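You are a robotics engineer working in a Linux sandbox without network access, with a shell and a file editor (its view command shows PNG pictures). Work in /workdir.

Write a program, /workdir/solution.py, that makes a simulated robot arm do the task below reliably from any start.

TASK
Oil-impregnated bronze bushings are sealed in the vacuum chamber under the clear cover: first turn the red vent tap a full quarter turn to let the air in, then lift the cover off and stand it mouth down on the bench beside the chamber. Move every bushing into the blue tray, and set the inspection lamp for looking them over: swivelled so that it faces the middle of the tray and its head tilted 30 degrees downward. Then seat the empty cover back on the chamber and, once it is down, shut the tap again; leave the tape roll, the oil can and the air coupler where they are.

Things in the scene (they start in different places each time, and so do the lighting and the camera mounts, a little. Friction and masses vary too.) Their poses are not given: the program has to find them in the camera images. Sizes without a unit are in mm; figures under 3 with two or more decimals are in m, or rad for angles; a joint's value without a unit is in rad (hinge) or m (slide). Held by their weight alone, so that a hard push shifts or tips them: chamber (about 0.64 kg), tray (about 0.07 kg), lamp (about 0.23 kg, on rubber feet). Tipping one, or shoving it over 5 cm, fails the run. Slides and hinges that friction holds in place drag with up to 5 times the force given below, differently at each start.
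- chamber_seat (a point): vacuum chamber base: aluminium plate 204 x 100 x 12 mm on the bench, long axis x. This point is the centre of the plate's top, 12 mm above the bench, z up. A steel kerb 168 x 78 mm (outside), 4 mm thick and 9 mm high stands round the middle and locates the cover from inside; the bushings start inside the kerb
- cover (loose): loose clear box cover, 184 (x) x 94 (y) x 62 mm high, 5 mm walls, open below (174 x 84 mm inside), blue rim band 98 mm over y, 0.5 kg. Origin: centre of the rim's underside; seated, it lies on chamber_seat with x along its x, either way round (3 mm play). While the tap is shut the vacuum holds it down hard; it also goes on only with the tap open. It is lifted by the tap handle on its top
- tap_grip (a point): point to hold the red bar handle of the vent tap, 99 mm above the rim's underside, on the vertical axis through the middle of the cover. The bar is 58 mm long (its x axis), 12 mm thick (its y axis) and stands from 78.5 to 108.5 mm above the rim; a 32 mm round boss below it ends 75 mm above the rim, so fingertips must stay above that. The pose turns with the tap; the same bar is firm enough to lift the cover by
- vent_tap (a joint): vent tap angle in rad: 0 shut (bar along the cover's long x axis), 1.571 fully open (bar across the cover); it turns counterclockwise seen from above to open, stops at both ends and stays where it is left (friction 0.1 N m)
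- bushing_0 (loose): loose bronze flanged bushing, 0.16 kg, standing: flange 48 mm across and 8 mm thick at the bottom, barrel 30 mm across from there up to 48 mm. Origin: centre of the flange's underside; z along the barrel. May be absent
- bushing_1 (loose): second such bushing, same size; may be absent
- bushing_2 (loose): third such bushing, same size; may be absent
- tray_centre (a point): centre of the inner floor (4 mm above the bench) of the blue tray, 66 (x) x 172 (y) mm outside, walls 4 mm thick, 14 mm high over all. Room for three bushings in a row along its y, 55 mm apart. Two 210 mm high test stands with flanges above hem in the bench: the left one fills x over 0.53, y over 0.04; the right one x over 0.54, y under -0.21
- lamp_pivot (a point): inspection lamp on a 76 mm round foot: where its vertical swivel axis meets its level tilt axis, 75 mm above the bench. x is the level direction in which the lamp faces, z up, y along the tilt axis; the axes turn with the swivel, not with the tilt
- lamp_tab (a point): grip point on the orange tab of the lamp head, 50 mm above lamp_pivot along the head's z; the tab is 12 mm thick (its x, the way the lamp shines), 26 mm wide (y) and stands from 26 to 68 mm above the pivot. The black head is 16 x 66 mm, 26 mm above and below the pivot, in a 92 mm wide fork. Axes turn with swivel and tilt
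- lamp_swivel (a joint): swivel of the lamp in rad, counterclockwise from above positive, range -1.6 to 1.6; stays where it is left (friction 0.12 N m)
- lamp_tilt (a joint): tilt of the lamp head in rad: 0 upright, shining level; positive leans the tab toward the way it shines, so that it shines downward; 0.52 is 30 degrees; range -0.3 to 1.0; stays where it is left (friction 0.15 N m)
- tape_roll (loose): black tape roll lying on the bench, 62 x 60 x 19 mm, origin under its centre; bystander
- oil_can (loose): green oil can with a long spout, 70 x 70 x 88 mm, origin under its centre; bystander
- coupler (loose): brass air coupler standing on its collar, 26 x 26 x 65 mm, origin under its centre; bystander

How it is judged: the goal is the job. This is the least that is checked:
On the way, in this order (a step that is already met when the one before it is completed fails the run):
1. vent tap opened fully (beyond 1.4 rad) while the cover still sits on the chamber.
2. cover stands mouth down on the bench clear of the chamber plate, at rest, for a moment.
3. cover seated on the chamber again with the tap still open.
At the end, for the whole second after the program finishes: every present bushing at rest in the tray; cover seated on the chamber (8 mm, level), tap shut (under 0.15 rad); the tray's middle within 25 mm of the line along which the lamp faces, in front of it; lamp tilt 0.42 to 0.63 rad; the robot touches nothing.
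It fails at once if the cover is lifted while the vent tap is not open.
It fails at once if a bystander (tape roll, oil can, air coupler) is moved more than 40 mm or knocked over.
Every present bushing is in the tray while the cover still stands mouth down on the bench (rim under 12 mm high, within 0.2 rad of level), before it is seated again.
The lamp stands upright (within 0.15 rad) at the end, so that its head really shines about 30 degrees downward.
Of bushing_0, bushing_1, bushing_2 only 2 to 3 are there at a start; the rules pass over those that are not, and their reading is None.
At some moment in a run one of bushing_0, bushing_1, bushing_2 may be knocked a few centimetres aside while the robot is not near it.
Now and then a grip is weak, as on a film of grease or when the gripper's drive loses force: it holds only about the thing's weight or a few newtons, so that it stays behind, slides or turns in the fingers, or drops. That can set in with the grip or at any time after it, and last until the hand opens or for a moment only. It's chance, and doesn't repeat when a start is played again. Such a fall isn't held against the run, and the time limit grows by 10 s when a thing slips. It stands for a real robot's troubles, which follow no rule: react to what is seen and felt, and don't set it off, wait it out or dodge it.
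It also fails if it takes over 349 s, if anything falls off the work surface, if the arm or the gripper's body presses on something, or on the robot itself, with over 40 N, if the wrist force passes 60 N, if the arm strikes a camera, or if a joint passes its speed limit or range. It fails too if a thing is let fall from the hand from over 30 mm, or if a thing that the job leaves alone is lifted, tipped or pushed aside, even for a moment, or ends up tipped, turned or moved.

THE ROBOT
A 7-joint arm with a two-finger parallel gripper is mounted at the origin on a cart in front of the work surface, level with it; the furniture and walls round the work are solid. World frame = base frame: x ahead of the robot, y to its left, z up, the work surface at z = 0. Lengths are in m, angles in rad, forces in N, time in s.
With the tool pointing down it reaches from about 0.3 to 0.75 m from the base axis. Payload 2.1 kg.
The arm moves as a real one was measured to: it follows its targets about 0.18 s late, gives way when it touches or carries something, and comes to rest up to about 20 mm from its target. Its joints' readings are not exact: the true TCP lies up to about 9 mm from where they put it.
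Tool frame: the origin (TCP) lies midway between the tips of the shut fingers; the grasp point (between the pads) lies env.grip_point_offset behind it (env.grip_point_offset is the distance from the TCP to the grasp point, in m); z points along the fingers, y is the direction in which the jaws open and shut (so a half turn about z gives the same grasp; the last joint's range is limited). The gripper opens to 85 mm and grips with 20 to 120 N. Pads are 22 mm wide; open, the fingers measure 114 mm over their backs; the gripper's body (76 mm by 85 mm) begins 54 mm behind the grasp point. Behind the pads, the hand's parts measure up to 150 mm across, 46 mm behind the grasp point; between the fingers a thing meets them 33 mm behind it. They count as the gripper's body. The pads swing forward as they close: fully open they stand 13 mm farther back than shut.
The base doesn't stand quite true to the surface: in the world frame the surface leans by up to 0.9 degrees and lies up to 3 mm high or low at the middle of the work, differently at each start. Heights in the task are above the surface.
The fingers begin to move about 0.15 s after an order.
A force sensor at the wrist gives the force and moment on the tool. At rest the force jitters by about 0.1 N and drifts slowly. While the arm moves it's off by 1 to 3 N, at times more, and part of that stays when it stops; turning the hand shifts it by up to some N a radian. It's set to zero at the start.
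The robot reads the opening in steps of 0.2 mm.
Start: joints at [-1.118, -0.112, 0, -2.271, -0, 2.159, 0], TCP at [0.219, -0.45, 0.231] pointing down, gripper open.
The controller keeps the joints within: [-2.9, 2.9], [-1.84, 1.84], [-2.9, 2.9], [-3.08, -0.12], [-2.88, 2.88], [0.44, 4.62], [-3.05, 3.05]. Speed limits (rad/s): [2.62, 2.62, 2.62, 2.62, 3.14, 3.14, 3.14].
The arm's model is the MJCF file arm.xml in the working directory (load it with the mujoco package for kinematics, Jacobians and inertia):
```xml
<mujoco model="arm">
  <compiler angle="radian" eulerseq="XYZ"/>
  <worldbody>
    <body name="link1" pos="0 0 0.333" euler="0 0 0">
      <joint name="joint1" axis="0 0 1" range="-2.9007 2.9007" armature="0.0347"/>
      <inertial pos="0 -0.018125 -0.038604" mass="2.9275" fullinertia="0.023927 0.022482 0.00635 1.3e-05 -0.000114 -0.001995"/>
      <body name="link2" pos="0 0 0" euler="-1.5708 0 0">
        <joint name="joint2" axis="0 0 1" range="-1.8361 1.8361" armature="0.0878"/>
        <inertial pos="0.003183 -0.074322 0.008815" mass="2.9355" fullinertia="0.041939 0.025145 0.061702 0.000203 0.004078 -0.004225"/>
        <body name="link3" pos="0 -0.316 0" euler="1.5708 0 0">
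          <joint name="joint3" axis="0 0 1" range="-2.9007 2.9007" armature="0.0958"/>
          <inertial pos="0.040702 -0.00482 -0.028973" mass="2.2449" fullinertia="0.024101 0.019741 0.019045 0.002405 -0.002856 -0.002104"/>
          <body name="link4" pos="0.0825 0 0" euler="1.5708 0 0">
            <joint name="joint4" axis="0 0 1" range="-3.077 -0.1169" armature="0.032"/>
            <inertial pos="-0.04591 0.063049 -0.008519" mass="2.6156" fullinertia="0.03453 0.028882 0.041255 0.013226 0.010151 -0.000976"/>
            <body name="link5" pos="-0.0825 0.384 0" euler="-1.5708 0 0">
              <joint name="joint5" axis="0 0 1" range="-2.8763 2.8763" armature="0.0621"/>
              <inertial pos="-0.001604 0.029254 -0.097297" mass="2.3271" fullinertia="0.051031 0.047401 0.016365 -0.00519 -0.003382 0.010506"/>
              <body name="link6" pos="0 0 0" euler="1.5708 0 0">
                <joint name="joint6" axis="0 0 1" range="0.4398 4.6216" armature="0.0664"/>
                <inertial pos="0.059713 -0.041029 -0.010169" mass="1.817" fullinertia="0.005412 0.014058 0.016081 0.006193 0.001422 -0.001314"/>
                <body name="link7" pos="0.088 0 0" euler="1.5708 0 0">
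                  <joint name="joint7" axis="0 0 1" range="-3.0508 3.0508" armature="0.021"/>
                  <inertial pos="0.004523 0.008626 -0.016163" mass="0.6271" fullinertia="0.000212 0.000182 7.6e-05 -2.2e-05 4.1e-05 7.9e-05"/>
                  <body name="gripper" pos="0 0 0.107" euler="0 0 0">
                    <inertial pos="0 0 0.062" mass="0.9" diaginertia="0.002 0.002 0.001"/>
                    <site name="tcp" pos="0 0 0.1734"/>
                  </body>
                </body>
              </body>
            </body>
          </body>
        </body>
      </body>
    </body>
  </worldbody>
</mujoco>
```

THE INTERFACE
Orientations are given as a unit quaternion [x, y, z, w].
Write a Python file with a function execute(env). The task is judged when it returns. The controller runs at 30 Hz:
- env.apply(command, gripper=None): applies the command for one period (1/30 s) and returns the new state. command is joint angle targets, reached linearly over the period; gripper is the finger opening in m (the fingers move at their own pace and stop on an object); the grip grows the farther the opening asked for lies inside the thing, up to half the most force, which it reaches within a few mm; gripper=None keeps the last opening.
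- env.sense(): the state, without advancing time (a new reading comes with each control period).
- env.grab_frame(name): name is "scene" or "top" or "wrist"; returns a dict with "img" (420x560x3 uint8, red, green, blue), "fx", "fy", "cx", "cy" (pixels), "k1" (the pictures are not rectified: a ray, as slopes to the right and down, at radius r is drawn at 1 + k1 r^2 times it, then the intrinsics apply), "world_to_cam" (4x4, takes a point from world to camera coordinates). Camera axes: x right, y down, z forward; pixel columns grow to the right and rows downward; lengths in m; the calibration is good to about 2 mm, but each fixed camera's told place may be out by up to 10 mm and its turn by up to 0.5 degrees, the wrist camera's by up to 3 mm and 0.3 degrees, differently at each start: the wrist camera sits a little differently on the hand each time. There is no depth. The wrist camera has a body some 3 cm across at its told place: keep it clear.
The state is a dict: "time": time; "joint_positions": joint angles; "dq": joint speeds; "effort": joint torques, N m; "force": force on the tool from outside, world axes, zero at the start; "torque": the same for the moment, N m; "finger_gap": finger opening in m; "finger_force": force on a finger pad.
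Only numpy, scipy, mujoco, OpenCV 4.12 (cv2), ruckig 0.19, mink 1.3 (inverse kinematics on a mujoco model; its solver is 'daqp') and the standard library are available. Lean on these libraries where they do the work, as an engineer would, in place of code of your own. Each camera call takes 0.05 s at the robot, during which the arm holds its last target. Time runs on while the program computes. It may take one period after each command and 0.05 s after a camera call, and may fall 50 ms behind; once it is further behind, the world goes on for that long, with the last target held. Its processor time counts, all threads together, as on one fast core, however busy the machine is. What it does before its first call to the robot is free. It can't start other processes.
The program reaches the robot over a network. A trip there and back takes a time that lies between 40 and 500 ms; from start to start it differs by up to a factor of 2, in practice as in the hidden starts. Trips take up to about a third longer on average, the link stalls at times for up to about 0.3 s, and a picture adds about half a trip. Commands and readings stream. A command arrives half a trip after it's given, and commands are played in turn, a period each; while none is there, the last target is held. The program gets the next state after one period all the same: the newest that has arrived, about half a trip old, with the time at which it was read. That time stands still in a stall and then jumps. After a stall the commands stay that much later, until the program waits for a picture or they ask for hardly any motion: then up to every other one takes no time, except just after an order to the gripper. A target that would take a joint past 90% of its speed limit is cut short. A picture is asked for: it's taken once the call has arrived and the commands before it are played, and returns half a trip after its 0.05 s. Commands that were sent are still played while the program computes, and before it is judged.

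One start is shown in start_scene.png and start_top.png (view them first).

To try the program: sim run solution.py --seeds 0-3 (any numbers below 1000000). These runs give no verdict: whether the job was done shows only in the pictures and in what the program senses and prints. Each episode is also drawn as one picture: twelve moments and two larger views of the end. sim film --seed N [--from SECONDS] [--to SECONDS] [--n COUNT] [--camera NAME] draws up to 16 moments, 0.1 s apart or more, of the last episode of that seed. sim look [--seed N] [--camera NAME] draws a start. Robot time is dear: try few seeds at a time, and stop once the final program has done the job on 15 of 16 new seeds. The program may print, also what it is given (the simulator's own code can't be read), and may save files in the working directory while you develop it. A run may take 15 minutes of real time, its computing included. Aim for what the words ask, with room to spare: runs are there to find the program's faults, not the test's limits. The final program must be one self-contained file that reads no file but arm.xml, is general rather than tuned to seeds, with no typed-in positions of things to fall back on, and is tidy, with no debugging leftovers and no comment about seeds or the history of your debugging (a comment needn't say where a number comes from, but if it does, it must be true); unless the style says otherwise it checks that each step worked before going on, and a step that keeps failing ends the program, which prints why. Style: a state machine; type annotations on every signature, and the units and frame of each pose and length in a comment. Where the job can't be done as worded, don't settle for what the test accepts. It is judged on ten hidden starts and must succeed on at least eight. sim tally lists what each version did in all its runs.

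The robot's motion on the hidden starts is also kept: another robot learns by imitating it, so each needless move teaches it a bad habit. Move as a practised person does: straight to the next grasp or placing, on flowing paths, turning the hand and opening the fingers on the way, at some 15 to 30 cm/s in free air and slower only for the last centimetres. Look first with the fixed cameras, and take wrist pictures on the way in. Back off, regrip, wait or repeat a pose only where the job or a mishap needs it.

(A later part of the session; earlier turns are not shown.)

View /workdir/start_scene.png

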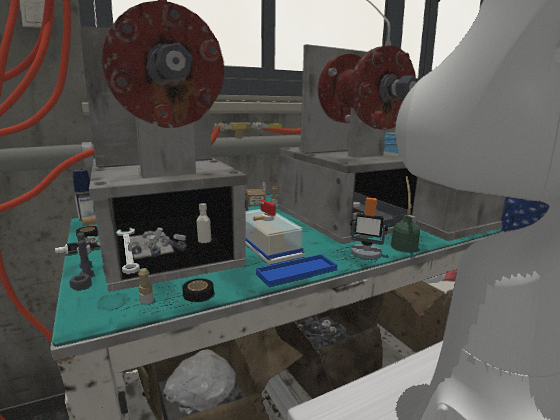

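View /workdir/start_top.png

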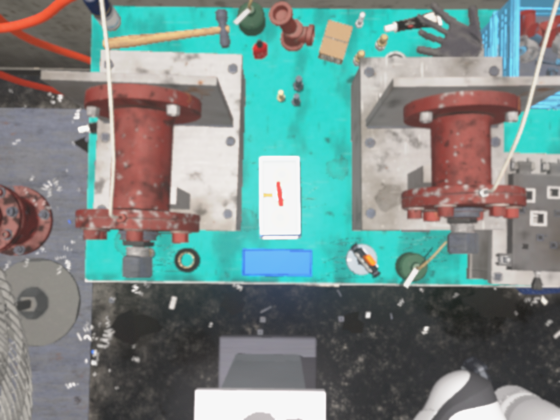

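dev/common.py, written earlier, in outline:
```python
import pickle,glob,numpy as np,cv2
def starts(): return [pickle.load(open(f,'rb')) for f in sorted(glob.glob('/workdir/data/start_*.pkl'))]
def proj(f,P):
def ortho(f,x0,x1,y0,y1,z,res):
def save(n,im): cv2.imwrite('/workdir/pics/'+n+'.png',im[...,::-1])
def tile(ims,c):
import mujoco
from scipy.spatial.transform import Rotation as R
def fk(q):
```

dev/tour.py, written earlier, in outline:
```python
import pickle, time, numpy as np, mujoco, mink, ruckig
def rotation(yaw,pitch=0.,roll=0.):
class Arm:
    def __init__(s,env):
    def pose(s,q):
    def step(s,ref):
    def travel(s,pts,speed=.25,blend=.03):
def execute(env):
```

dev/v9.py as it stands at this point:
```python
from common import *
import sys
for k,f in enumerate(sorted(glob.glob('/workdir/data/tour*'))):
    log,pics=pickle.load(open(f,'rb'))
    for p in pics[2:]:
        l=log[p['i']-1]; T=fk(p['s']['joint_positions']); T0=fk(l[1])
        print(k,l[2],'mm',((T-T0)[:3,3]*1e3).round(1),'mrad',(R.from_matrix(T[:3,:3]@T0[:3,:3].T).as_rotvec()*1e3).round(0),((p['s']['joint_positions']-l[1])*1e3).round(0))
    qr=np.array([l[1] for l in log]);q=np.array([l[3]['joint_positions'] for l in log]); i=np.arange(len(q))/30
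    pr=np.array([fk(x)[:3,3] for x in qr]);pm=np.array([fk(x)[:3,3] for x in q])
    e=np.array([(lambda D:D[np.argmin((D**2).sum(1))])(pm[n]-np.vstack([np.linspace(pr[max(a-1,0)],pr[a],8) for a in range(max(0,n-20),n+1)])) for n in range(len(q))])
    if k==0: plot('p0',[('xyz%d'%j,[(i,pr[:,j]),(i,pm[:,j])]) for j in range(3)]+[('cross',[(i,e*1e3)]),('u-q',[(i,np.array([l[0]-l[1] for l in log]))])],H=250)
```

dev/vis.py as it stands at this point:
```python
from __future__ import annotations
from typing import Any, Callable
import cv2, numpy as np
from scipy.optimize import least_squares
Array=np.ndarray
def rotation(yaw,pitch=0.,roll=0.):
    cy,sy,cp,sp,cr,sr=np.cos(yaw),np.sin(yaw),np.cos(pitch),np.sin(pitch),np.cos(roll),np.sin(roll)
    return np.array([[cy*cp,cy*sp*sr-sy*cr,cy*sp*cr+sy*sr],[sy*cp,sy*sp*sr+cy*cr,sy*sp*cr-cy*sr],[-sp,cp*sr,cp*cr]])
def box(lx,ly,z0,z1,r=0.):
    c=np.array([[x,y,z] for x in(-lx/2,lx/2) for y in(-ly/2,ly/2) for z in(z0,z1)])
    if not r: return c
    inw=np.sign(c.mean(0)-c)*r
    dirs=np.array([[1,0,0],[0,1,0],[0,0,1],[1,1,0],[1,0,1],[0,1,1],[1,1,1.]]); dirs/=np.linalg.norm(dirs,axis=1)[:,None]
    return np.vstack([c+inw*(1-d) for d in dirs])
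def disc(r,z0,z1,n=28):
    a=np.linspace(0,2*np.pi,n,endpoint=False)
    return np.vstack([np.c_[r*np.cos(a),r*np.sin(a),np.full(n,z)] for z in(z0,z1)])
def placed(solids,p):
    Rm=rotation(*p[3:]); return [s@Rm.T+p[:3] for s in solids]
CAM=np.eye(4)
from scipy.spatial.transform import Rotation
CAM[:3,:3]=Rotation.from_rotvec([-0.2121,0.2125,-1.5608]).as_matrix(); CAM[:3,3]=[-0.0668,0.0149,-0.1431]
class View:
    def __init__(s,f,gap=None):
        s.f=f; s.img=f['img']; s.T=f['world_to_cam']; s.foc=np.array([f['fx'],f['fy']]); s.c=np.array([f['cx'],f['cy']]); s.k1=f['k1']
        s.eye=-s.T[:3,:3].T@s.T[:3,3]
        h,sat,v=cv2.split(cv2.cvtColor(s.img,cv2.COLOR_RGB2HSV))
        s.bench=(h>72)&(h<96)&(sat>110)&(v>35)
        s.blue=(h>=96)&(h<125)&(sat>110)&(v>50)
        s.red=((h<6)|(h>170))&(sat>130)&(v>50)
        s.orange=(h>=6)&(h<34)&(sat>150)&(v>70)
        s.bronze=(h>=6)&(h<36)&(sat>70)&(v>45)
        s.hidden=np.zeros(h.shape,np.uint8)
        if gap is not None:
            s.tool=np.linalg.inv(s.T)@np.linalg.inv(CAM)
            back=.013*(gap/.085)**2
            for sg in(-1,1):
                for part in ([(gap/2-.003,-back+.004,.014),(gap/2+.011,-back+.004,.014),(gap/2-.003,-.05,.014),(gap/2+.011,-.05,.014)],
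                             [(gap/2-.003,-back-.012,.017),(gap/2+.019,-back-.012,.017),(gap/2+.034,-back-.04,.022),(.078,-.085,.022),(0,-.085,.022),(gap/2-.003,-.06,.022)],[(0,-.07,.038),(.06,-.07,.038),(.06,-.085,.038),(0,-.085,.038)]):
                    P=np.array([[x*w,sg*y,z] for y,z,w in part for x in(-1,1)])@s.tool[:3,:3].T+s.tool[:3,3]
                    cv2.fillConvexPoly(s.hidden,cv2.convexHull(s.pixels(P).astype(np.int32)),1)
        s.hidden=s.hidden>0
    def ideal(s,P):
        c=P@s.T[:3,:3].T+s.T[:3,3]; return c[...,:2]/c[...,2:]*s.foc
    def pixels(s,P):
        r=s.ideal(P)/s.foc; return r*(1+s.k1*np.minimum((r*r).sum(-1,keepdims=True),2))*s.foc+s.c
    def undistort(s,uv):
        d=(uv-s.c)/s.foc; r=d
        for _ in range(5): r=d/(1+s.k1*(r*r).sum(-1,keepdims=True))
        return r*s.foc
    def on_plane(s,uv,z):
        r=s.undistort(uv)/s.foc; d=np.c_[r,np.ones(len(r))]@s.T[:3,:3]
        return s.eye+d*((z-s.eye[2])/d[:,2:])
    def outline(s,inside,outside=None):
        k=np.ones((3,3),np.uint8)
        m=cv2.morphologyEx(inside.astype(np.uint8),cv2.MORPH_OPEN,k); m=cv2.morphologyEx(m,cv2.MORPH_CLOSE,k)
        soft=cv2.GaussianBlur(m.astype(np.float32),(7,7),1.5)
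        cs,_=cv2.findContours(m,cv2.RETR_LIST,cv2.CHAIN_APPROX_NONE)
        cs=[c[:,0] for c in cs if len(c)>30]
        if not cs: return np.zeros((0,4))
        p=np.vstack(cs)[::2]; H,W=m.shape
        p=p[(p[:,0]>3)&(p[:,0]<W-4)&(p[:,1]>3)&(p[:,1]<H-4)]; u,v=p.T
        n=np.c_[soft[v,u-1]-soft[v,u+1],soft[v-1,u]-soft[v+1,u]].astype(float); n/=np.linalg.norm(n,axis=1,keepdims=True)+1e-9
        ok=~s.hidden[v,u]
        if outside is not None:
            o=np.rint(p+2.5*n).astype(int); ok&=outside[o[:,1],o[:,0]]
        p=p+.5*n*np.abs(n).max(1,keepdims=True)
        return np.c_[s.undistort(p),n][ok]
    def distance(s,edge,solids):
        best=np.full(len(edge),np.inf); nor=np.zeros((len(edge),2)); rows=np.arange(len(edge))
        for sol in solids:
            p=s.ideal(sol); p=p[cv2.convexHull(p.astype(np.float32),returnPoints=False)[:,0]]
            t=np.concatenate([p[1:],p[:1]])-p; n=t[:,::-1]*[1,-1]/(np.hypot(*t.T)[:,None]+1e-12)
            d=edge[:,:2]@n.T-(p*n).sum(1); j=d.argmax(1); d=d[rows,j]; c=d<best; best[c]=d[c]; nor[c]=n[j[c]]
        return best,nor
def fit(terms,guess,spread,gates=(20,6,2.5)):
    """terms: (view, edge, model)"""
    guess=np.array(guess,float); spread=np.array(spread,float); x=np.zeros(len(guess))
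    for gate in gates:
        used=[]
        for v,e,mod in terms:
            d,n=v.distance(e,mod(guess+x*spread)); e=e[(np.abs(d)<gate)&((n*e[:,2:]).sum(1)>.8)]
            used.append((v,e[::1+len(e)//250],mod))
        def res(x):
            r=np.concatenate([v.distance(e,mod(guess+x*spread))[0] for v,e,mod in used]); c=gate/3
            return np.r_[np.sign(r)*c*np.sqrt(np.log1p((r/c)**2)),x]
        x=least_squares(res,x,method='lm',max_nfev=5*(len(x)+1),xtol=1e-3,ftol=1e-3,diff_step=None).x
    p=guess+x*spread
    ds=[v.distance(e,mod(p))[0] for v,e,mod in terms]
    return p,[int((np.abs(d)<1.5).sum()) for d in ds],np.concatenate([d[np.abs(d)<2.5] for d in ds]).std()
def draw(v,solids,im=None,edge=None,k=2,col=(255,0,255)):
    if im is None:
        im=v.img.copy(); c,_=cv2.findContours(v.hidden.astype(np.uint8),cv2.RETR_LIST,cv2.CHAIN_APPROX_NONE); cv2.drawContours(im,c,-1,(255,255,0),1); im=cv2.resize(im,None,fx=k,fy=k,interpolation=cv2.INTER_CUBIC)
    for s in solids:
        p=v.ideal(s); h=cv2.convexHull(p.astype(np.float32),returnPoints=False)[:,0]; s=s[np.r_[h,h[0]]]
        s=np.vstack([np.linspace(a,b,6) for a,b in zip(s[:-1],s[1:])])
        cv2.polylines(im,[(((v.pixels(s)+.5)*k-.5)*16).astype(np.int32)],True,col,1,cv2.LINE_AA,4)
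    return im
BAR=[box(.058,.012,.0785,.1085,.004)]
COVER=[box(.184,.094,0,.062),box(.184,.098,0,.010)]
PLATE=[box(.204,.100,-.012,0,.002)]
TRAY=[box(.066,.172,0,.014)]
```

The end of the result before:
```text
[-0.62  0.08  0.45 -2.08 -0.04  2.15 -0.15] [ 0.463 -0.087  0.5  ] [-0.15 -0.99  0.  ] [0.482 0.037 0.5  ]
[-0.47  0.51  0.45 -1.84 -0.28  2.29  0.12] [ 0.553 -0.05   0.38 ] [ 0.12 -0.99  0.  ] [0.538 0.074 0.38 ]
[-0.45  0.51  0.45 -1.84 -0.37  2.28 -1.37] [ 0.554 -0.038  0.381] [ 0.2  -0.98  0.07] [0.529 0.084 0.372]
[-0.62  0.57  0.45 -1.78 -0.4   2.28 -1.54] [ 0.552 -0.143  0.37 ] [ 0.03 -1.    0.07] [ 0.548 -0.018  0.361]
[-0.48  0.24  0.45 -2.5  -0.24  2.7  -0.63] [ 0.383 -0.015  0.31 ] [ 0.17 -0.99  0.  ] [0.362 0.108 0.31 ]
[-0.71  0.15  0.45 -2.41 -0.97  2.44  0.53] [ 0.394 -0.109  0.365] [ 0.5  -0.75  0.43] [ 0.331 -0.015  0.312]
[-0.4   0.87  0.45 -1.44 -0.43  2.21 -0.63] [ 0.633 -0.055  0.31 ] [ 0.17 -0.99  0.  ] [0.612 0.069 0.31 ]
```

```bash
cd /workdir; sed -i 's/\*.45\*s.sw/*.7*s.sw/' dev/tour.py; mv data/tour_* data/old_tour.pkl; sim run dev/tour.py --seeds 1-4 | grep -E "seed|peaks"; cd dev; python v9.py | grep -E "^[01] "
cat > v10.py <<'E'
from common import *
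f=sorted(glob.glob('/workdir/data/tour*'))[0]
log,pics=pickle.load(open(f,'rb'))
save('a',tile([cv2.resize(p['img'],None,fx=.7,fy=.7,interpolation=cv2.INTER_AREA) for p in pics[2:]],5))
E
python v10.py
```

View /workdir/pics/a.png

```text
seed 1: ran (37.55 s)
  peaks (forces smoothed over 0.04 s; joint_speed as a share of its limit): {'wrist_N': 2.17, 'joint_speed': 0.62}
seed 2: ran (35.08 s)
  peaks (forces smoothed over 0.04 s; joint_speed as a share of its limit): {'wrist_N': 2.29, 'joint_speed': 0.62}
seed 3: ran (34.55 s, 0.07 s of it while the program computed)
  peaks (forces smoothed over 0.04 s; joint_speed as a share of its limit): {'wrist_N': 2.27, 'joint_speed': 0.62}
seed 4: ran (34.93 s)
  peaks (forces smoothed over 0.04 s; joint_speed as a share of its limit): {'wrist_N': 2.16, 'joint_speed': 0.62}
seed 1 drawn, picture: /workdir/pics/film_25_1.png
seed 2 drawn, picture: /workdir/pics/film_25_2.png
seed 3 drawn, picture: /workdir/pics/film_25_3.png
seed 4 drawn, picture: /workdir/pics/film_25_4.png
0 [ 0.55 -0.1   0.22  0.    0.    0.  ] mm [0.8 1.7 0.5] mrad [ 4. -2.  1.] [ 1.  0.  0.  1.  6.  0. -2.]
0 [ 0.64 -0.06  0.2   0.    0.    0.  ] mm [0.9 1.8 0.9] mrad [ 4. -1. -1.] [ 2.  1.  0.  3.  5. -1. -1.]
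0 [ 0.64  -0.06   0.145  0.     0.     0.   ] mm [ 0.   1.5 -0.5] mrad [ 5. -0. -0.] [ 0.  1.  0. -1.  5.  2. -1.]
0 [ 0.64 -0.06  0.14  1.57  0.    0.  ] mm [-1.1  1.7  0.7] mrad [ 4.  3. 11.] [  1.  -3.   0.  -1.   7.  -3. -14.]
0 [ 0.64 -0.06  0.18  1.57 -0.2   0.  ] mm [-0.8 -0.3  1.6] mrad [-1.  1.  2.] [-1. -3.  1.  0.  1. -5. -2.]
0 [ 0.64 -0.16  0.16  1.57  0.    0.  ] mm [-0.7  1.7  0.3] mrad [ 5.  2. -0.] [ 0. -1.  1. -0.  6. -3. -2.]
0 [ 0.62 -0.17  0.26  0.    0.    0.  ] mm [0.  0.4 0.6] mrad [-5. -1. -4.] [ 1. -3.  1. -2. -4.  1.  8.]
0 [ 0.64 -0.1   0.22  1.57  0.    0.  ] mm [-1.2  2.2  0.3] mrad [5. 3. 5.] [-0. -3.  1. -2.  8. -2. -7.]
0 [ 0.64 -0.06  0.26  2.4   0.    0.  ] mm [-1.4  0.4 -0.2] mrad [-4.  3.  7.] [ 1. -2.  1. -2. -3. -3. -4.]
0 [ 0.66 -0.06  0.28  0.8   0.3   0.  ] mm [0.7 2.6 0.4] mrad [ 8. -2. -6.] [ 1.  2.  1.  5.  7. -1.  5.]
0 [ 0.62 -0.06  0.27 -1.2  -0.    0.  ] mm [-1.3  1.   0.3] mrad [-1.  0. -6.] [-0. -5.  1. -5.  2.  1.  7.]
0 [ 0.62 -0.07  0.27  0.   -0.3   0.  ] mm [-0.8  0.3 -0.3] mrad [-5.  1.  8.] [-0. -2.  1. -3. -2.  0. -6.]
0 [ 0.5  -0.07  0.22 -0.    0.    0.3 ] mm [-0.5  0.4 -0.3] mrad [-4.  0.  4.] [-0. -2.  2. -2. -3.  2. -0.]
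0 [ 0.5  -0.07  0.22  0.    0.   -0.4 ] mm [0.1 2.6 0. ] mrad [ 0. -4. -3.] [-2. -2.  7. -2.  2.  2.  7.]
0 [ 0.48 -0.07  0.15  0.    0.    0.  ] mm [ 0.5  0.9 -0.7] mrad [1. 0. 4.] [-5.  3.  7.  1. -1.  1. -1.]
0 [ 0.48 -0.07  0.13  0.8   0.    0.  ] mm [0.2 1.7 0.6] mrad [ 4. -0.  4.] [-5. -1.  7.  1.  8. -2. -8.]
0 [ 0.47 -0.07  0.1   0.8   0.    0.  ] mm [ 0.2  2.4 -0.3] mrad [ 5.  0. -1.] [-4.  2.  7.  0.  7. -0. -2.]
0 [ 0.47 -0.07  0.2   1.57  0.    0.  ] mm [-0.3  0.9 -0.2] mrad [-2.  3.  8.] [-5.  0.  7.  1. -2. -3. -4.]
0 [ 0.48 -0.24  0.22  0.8   0.    0.  ] mm [1.2 2.6 0.2] mrad [ 6. -2. -4.] [-4.  0.  7.  1.  7. -2.  3.]
0 [ 0.48 -0.24  0.22 -0.    0.    0.  ] mm [1.  2.2 0.2] mrad [ 5. -1. -6.] [-5.  0.  7.  1.  6. -2.  5.]
0 [ 0.47 -0.18  0.2   0.    0.   -0.52] mm [-0.7  2.9 -0. ] mrad [-2. -5. -4.] [-2. -7.  8. -6.  3.  3. 10.]
1 [ 0.55 -0.1   0.22  0.    0.    0.  ] mm [0.8 1.7 0.5] mrad [ 4. -2.  0.] [ 1.  0. -0.  1.  6.  0. -2.]
1 [ 0.64 -0.06  0.2   0.    0.    0.  ] mm [1.1 1.6 0.9] mrad [ 5. -1. -1.] [ 1.  2.  0.  4.  5. -1. -1.]
1 [ 0.64  -0.06   0.145  0.     0.     0.   ] mm [ 0.   1.5 -0.3] mrad [ 5. -0. -0.] [ 0.  0.  0. -1.  5.  2. -1.]
1 [ 0.64 -0.06  0.14  1.57  0.    0.  ] mm [-1.1  1.9  0.8] mrad [4. 3. 5.] [ 1. -3.  0. -1.  8. -3. -8.]
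1 [ 0.64 -0.06  0.18  1.57 -0.2   0.  ] mm [-0.8  0.5  0.9] mrad [-1.  2.  2.] [ 0. -3.  1. -1.  0. -3. -1.]
1 [ 0.64 -0.16  0.16  1.57  0.    0.  ] mm [-0.7  1.6  0.3] mrad [ 5.  2. -0.] [ 0. -1.  1. -0.  6. -3. -2.]
1 [ 0.62 -0.17  0.26  0.    0.    0.  ] mm [-0.1  0.4  0.6] mrad [-5. -1. -4.] [ 1. -3.  1. -2. -4.  1.  8.]
1 [ 0.64 -0.1   0.22  1.57  0.    0.  ] mm [-1.2  2.1  0.3] mrad [5. 3. 5.] [-0. -3.  1. -2.  8. -2. -8.]
1 [ 0.64 -0.06  0.26  2.4   0.    0.  ] mm [-1.4  0.4 -0.1] mrad [-4.  3.  7.] [ 1. -2.  1. -2. -3. -3. -4.]
1 [ 0.66 -0.06  0.28  0.8   0.3   0.  ] mm [0.7 2.7 0.4] mrad [ 7. -2. -6.] [ 2.  2.  1.  5.  7. -1.  5.]
1 [ 0.62 -0.06  0.27 -1.2  -0.    0.  ] mm [-1.3  0.9  0.3] mrad [-2.  0. -6.] [-0. -5.  1. -5.  2.  1.  7.]
1 [ 0.62 -0.07  0.27  0.   -0.3   0.  ] mm [-0.8  0.2 -0.3] mrad [-5.  1.  8.] [-0. -2.  1. -3. -2. -0. -6.]
1 [ 0.5  -0.07  0.22 -0.    0.    0.3 ] mm [-0.5  0.5 -0.3] mrad [-4.  0.  4.] [-0. -2.  2. -2. -3.  2. -0.]
1 [ 0.5  -0.07  0.22  0.    0.   -0.4 ] mm [0.5 2.7 0.2] mrad [ 1. -4. -3.] [-1. -1.  6. -0.  2.  1.  8.]
1 [ 0.48 -0.07  0.15  0.    0.    0.  ] mm [ 0.9  2.5 -0.3] mrad [ 2. -1.  6.] [-4.  2.  9.  1.  2.  1. -2.]
1 [ 0.48 -0.07  0.13  0.8   0.    0.  ] mm [0.3 2.4 0.6] mrad [ 4. -0.  7.] [-5. -1.  9.  1.  7. -2. -9.]
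1 [ 0.47 -0.07  0.1   0.8   0.    0.  ] mm [ 0.2  2.6 -0.3] mrad [ 5.  0. -0.] [-5.  1.  9.  0.  7. -0. -1.]
1 [ 0.47 -0.07  0.2   1.57  0.    0.  ] mm [-0.4  1.1  0. ] mrad [-2.  3.  8.] [-6. -1.  9.  1. -2. -4. -4.]
1 [ 0.48 -0.24  0.22  0.8   0.    0.  ] mm [1.2 2.6 0.2] mrad [ 6. -2. -4.] [-6.  0.  9.  1.  7. -2.  3.]
1 [ 0.48 -0.24  0.22 -0.    0.    0.  ] mm [1.  2.4 0.2] mrad [ 5. -1. -6.] [-6.  0.  9.  1.  6. -2.  5.]
1 [ 0.47 -0.18  0.2   0.    0.   -0.52] mm [-0.8  3.  -0.2] mrad [-2. -5. -4.] [-2. -7.  9. -7.  3.  3. 10.]
```

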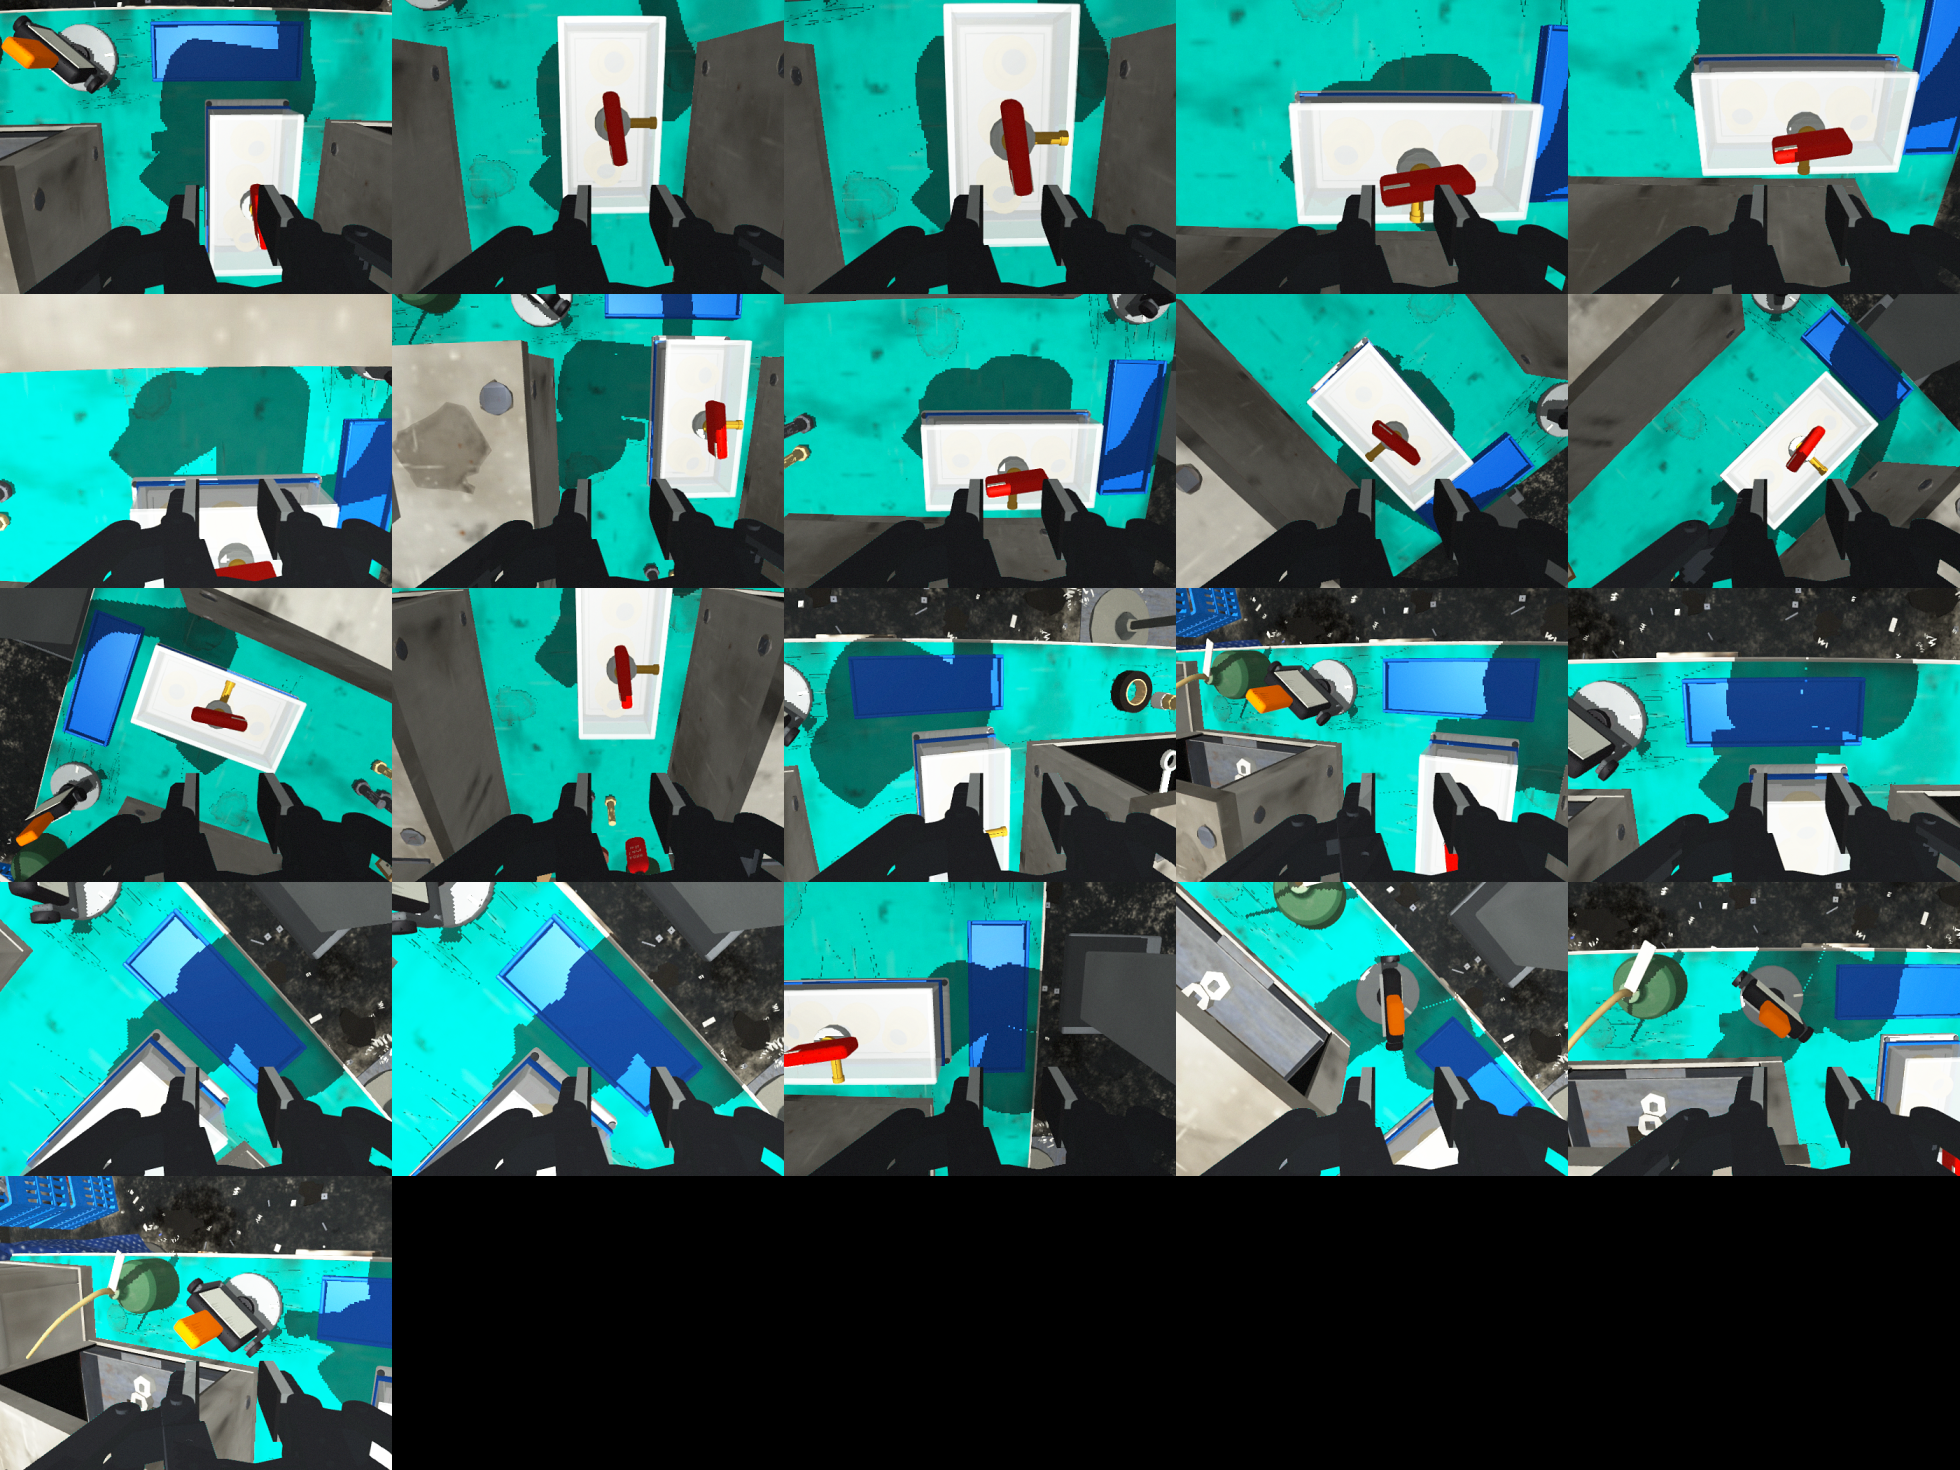

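```bash
cd /workdir/dev; cat > v11.py <<'E'
from common import *
from tour import KQ,KX,DQ,DX
import sys
def dyn(q,dq):
    d.qpos[:]=q; d.qvel[:]=0; mujoco.mj_forward(m,d); J=np.zeros((6,7)); mujoco.mj_jacBody(m,d,J[:3],J[3:],m.body('gripper').id); return J,d.qfrc_bias.copy()
rows=[]
for k,f in enumerate(sorted(glob.glob('/workdir/data/tour*'))):
    log,pics=pickle.load(open(f,'rb')); qr=np.array([l[1] for l in log])
    for p in pics[2:]:
        i=p['i']-1; q=p['s']['joint_positions']; J,g=dyn(q,0); K=KQ+J.T@KX@J
        tau=K@(log[i][0]-q)-(DQ+J.T@DX@J)@p['s']['dq']; mv=qr[i]-qr[i-8]
        rows.append((tau,mv,g))
tau,mv,g=map(np.array,zip(*rows))
for j in range(7):
    s=np.abs(mv[:,j])>.002
    if s.sum()<5: continue
    A=np.c_[np.sign(mv[s,j]),np.ones(s.sum())]; x=np.linalg.lstsq(A,tau[s,j],rcond=None)[0]; sd=(A@x-tau[s,j]).std()
    A=np.c_[A,g[s,j]]; x2=np.linalg.lstsq(A,tau[s,j],rcond=None)[0]
    print(j,s.sum(),x,'%.3f'%sd,x2,'%.3f'%(A@x2-tau[s,j]).std(),g[s,j].mean())
print(tau[:21,2],g[:21,2])
E
python v11.py
python - <<'E'
import re
s=open('vis.py').read()
a=s.index("            for sg in(-1,1):"); b=s.index("        s.hidden=s.hidden>0")
s=s[:a]+'''            for sg in(-1,1):
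                for part in ([(gap/2-.003,-back+.002,.012),(gap/2+.010,-back+.002,.012),(gap/2-.003,-.045,.012),(gap/2+.010,-.045,.012)],
                             [(gap/2,-back-.010,.012),(gap/2+.017,-back-.010,.012),(gap/2+.02,-.06,.012),(gap/2,-.06,.012)]):
                    P=np.array([[x*w,sg*y,z] for y,z,w in part for x in(-1,1)])@s.tool[:3,:3].T+s.tool[:3,3]
                    cv2.fillConvexPoly(s.hidden,cv2.convexHull(s.pixels(P).astype(np.int32)),1)
            s.hidden[310:]=1
'''+s[b:]
open('vis.py','w').write(s)
E
cat > v12.py <<'E'
from common import *
from vis import *
from scipy.optimize import least_squares
data=[];ims=[]
for k,f in enumerate(sorted(glob.glob('/workdir/data/tour*'))):
    log,pics=pickle.load(open(f,'rb')); P=pics[2:]
    v=View(P[1],.03); c=np.median(v.on_plane(np.argwhere(v.red)[:,::-1]*1.,.115),0)
    p0,n,sd=fit([(v,v.outline(~v.bench),lambda p:placed(COVER+PLATE,p))],[c[0],c[1],.012,0],[.02,.02,.01,.1],(30,10,3))
    v=View(P[14],.03); w=v.on_plane(np.argwhere(v.blue)[:,::-1]*1.,.01); c=np.median(w[(w[:,0]>.4)&(w[:,0]<.51)],0)
    t0,n,sd=fit([(v,v.outline(v.blue,v.bench),lambda p:placed(TRAY,p))],[c[0],c[1],0,0],[.02,.02,.01,.1],(30,10,3))
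    obs=[]
    for i,f in enumerate(P):
        v=View(f,.03); line='%d %2d'%(k,i)
        for name,g,e,mod in (('c',p0,v.outline(~v.bench),COVER+PLATE),('t',t0,v.outline(v.blue,v.bench),TRAY)):
            try: p,n,sd=fit([(v,e,lambda p:placed(mod,p))],g,[.01,.01,.01,.03],(12,5,2))
            except Exception as ex: continue
            if n[0]>110 and sd<.6:
                dd,nn=v.distance(e,placed(mod,p)); e=e[(abs(dd)<1.3)&((nn*e[:,2:]).sum(1)>.8)]; obs.append((name,v,e[::3],f['s']['joint_positions']))
                line+=' %s %s %d'%(name,((p-g)*1e3).round(1),n[0])
        if k<2: print(line)
        if k==0 and i in(1,17): ims.append(draw(v,placed(COVER+PLATE,p0)+placed(TRAY,t0)))
    data.append((p0,t0,obs))
save('a',tile(ims,2))
import copy
def resid(x,p0,t0,obs,qs=None):
    dq=x[:7]*.01; H=np.eye(4); H[:3,3]=x[7:10]*.002; H[:3,:3]=R.from_rotvec(x[10:13]*.003).as_matrix(); lean=np.r_[x[13:15]*.01]
    L=rotation(0,*lean); z=x[15]*.003; o=np.array([.55,-.08,0]); out=[]
    def wp(mod,p): return [(s-o)@L.T+o+[0,0,z] for s in placed(mod,p)]
    sol={'c':wp(COVER+PLATE,np.r_[p0[:2]+x[16:18]*.05,.012,p0[3]+x[18]*.1]),'t':wp(TRAY,np.r_[t0[:2]+x[19:21]*.05,0,t0[3]+x[21]*.1])}
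    for name,v,e,q in obs:
        w=copy.copy(v); told=np.linalg.inv(v.T); w.T=np.linalg.inv(fk(q+dq)@np.linalg.inv(fk(q))@told@H)
        w.foc=v.foc*(1+x[22]*.01); e=e.copy(); e[:,:2]*=1+x[23]*.02*((e[:,:2]/v.foc)**2).sum(1,keepdims=True)
        out.append(w.distance(e,sol[name])[0]-x[24+(name=='t')])
    return np.concatenate(out)
for p0,t0,obs in data:
    r=least_squares(lambda x:np.r_[resid(x,p0,t0,obs)/1.5,x],np.zeros(26)); x=r.x; sd=np.sqrt(np.diag(np.linalg.inv(r.jac.T@r.jac)))
    print('rms',resid(x*0,p0,t0,obs).std(),resid(x,p0,t0,obs).std(),'\n dq mrad',(x[:7]*10).round(1),(sd[:7]*10).round(1),'\n he',(x[7:10]*2).round(1),(x[10:13]*3).round(1),'lean',(x[13:15]*10).round(1),'z',x[15]*3,'f%',x[22],'k',x[23]*.02,'bias',x[24:])
E
python v12.py 2>&1 | grep -v Warn
```

View /workdir/pics/a.png

```text
0 60 [ 0.4988 -0.4617] 0.169 [ 0.4988 -0.4617  0.    ] 0.169 0.0
1 72 [ 1.0003 -1.7248] 0.301 [ 0.978  -0.8731  0.0291] 0.169 -29.045633002788286
3 68 [0.8071 1.1488] 0.180 [0.8008 0.6946 0.0206] 0.179 22.081218626704793
4 72 [ 0.7693 -0.0725] 0.093 [ 0.7756  0.0121 -0.1268] 0.092 0.6503315421389939
5 68 [0.5641 0.0746] 0.085 [ 0.5373 -0.3831  0.1948] 0.074 2.3250005804537914
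6 84 [ 0.3755 -0.0171] 0.079 [ 0.3902 -0.0187 -4.1581] 0.075 0.00012099422293226685
[ 0.234   0.2013  0.3998  0.1277  0.4912  0.4261  0.2418  0.086   0.1612  0.2438  0.3459  0.2968  0.1939 -0.4989  0.1401 -0.0929 -0.0624 -0.2025
 -0.1261 -0.0892 -0.781 ] [ 1.921   8.6867 10.2806 10.4135  9.7514 10.8349  7.3599  8.5158  7.3874 10.6828  5.6601  0.4954 -0.7212 -1.8444 -0.7306  0.1453  1.1446 -3.544
  0.2048  0.2044 -2.4536]
  ret = _var(a, axis=axis, dtype=dtype, out=out, ddof=ddof,
  arrmean = um.true_divide(arrmean, div, out=arrmean,
  ret = ret.dtype.type(ret / rcount)
0  0 c [ 0.1 -0.5  1.   7.1] 176 t [ 0.3 -2.9 -1.6 -5.6] 298
0  1 c [-0.  -0.   0.1 -0.2] 342
0  2 c [-1.3  1.5 -1.5  1.9] 355
0  3 c [-1.2  2.8 -1.5  2.6] 258
0  4
0  5 c [-1.1  1.7 -0.1 12.4] 125
0  6 c [-0.  -2.7 -1.7  7.8] 295 t [  0.   -4.4  -4.7 -14. ] 127
0  7 c [-0.9  0.7 -0.8  5.3] 220 t [ -0.3  -1.2  -4.7 -12.5] 216
0  8 c [ 0.5  0.2  1.9 -0.9] 215
0  9 c [ 2.7 -0.9  0.  -1.3] 175 t [  2.8  -2.5  -5.6 -14.2] 170
0 10 c [-0.2 -2.6 -0.5 -2.8] 294 t [  0.4  -4.2  -1.3 -11.5] 239
0 11 c [ 0.  -0.2  1.9  2.6] 264
0 12 c [-1.4 -2.8  0.9  2.1] 161 t [-1.7 -4.7 -1.2 -6.3] 299
0 13 c [2.2 4.7 1.6 5.8] 159 t [1.8 1.8 0.9 1.7] 302
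0 14 t [ 0.  0.  0. -0.] 351
0 15 t [-0.3  1.5 -0.  -1.2] 245
0 16 t [-0.6  2.6  0.4 -0.4] 220
0 17 c [-0.3  2.6  3.5  8.2] 297 t [-0.5  0.4  0.3 -2.6] 275
0 18
0 19 t [-2.5 -3.7 -2.4 -4.4] 212
0 20 t [-0.3  3.2 -0.1  4.2] 142
1  0 c [-0.4 -0.9  3.   2.7] 191 t [ 0.5 -2.8 -1.7 -5. ] 300
1  1 c [-0. -0.  0. -0.] 252
1  2 c [-0.8  1.5 -0.1  2.3] 273
1  3 c [-0.5  6.   0.5  2.9] 319 t [  1.2   3.9  -0.6 -10.6] 130
1  4 c [-0.6  4.   0.2 -1.3] 310 t [ -0.5   2.4  -3.8 -15.5] 197
1  5
1  6 c [-0.9 -2.8 -0.8 -3.4] 170 t [ 0.2 -4.4 -5.  -9.1] 131
1  7 c [0.1 3.9 0.5 0.1] 220 t [ -0.1   2.3  -4.8 -14. ] 196
1  8 c [-1.3  4.1  1.4 -1. ] 229
1  9 c [ 4.   0.   1.6 -1.9] 148 t [  3.6  -1.1  -5.6 -15.5] 173
1 10 c [-3.  -2.3  0.9 -1.2] 313 t [ -2.   -4.3  -1.4 -11. ] 226
1 11 c [-1.1 -0.6  4.7  3. ] 285
1 12 c [-2.1 -2.4  3.4  5.1] 141 t [-1.2 -4.  -2.4 -5.2] 289
1 13 c [ 1.   5.4  6.6 14. ] 122 t [1.4 2.1 3.  3. ] 263
1 14 t [-0.  0.  0.  0.] 353
1 15 t [ 0.8  3.1  1.1 -1.6] 218
1 16 t [ 0.5  4.2  0.9 -0.3] 187
1 17 c [-0.2  6.2  4.1  3.7] 183 t [ 0.3  3.8  1.9 -2.5] 217
1 18
1 19 t [-3.  -3.1 -1.6 -1.5] 171
1 20
rms 2.794183836965517 0.35634647414952414 
 dq mrad [ -0.4  -3.8   5.8  -2.5  15.3 -12.5  -2.1] [9.8 1.2 1.3 0.9 0.4 0.7 2.9] 
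 he [ 0.1 -1.   0.4] [1.2 1.8 0.3] lean [-14.5   3.9] z -2.9097086571765507 f% 0.3493574979135321 k 0.0033633091524862407 bias [-0.2326 -0.0413]
rms 3.17523733956488 0.3896489176743102 
 dq mrad [ -0.4  -4.4   7.3  -2.3  15.3 -13.4  -0.4] [9.8 1.3 1.3 1.  0.5 0.7 2.9] 
 he [ 2.7 -2.1 -0.5] [ 0.9 -0.  -0.5] lean [11.5  0.1] z 1.1046183529039872 f% 0.06145592822069877 k -0.00046181121166677884 bias [-0.1753 -0.0755]
rms 3.491448494075517 0.35430242760068725 
 dq mrad [ -0.4  -4.5   6.1  -2.6  15.4 -12.4  -4.8] [9.8 1.2 1.3 0.9 0.4 0.7 2.9] 
 he [ 0.2 -3.  -2. ] [-0.1 -2.3 -1.2] lean [-3.  10.9] z -0.5931704121763096 f% 0.4268155631601298 k 0.0015951038913445746 bias [-0.2918 -0.1416]
rms 2.0729489449473535 0.3612887243346223 
 dq mrad [ -0.4  -3.6   7.4  -2.2  15.1 -12.9   0.2] [9.8 1.3 1.2 0.9 0.4 0.6 2.9] 
 he [ 0.5  0.2 -2.9] [ 0.7  0.  -0. ] lean [ 9.7 -1.1] z 3.6725325990693234 f% 0.18399664949267297 k 0.00023096147899611042 bias [-0.2965 -0.1602]
```

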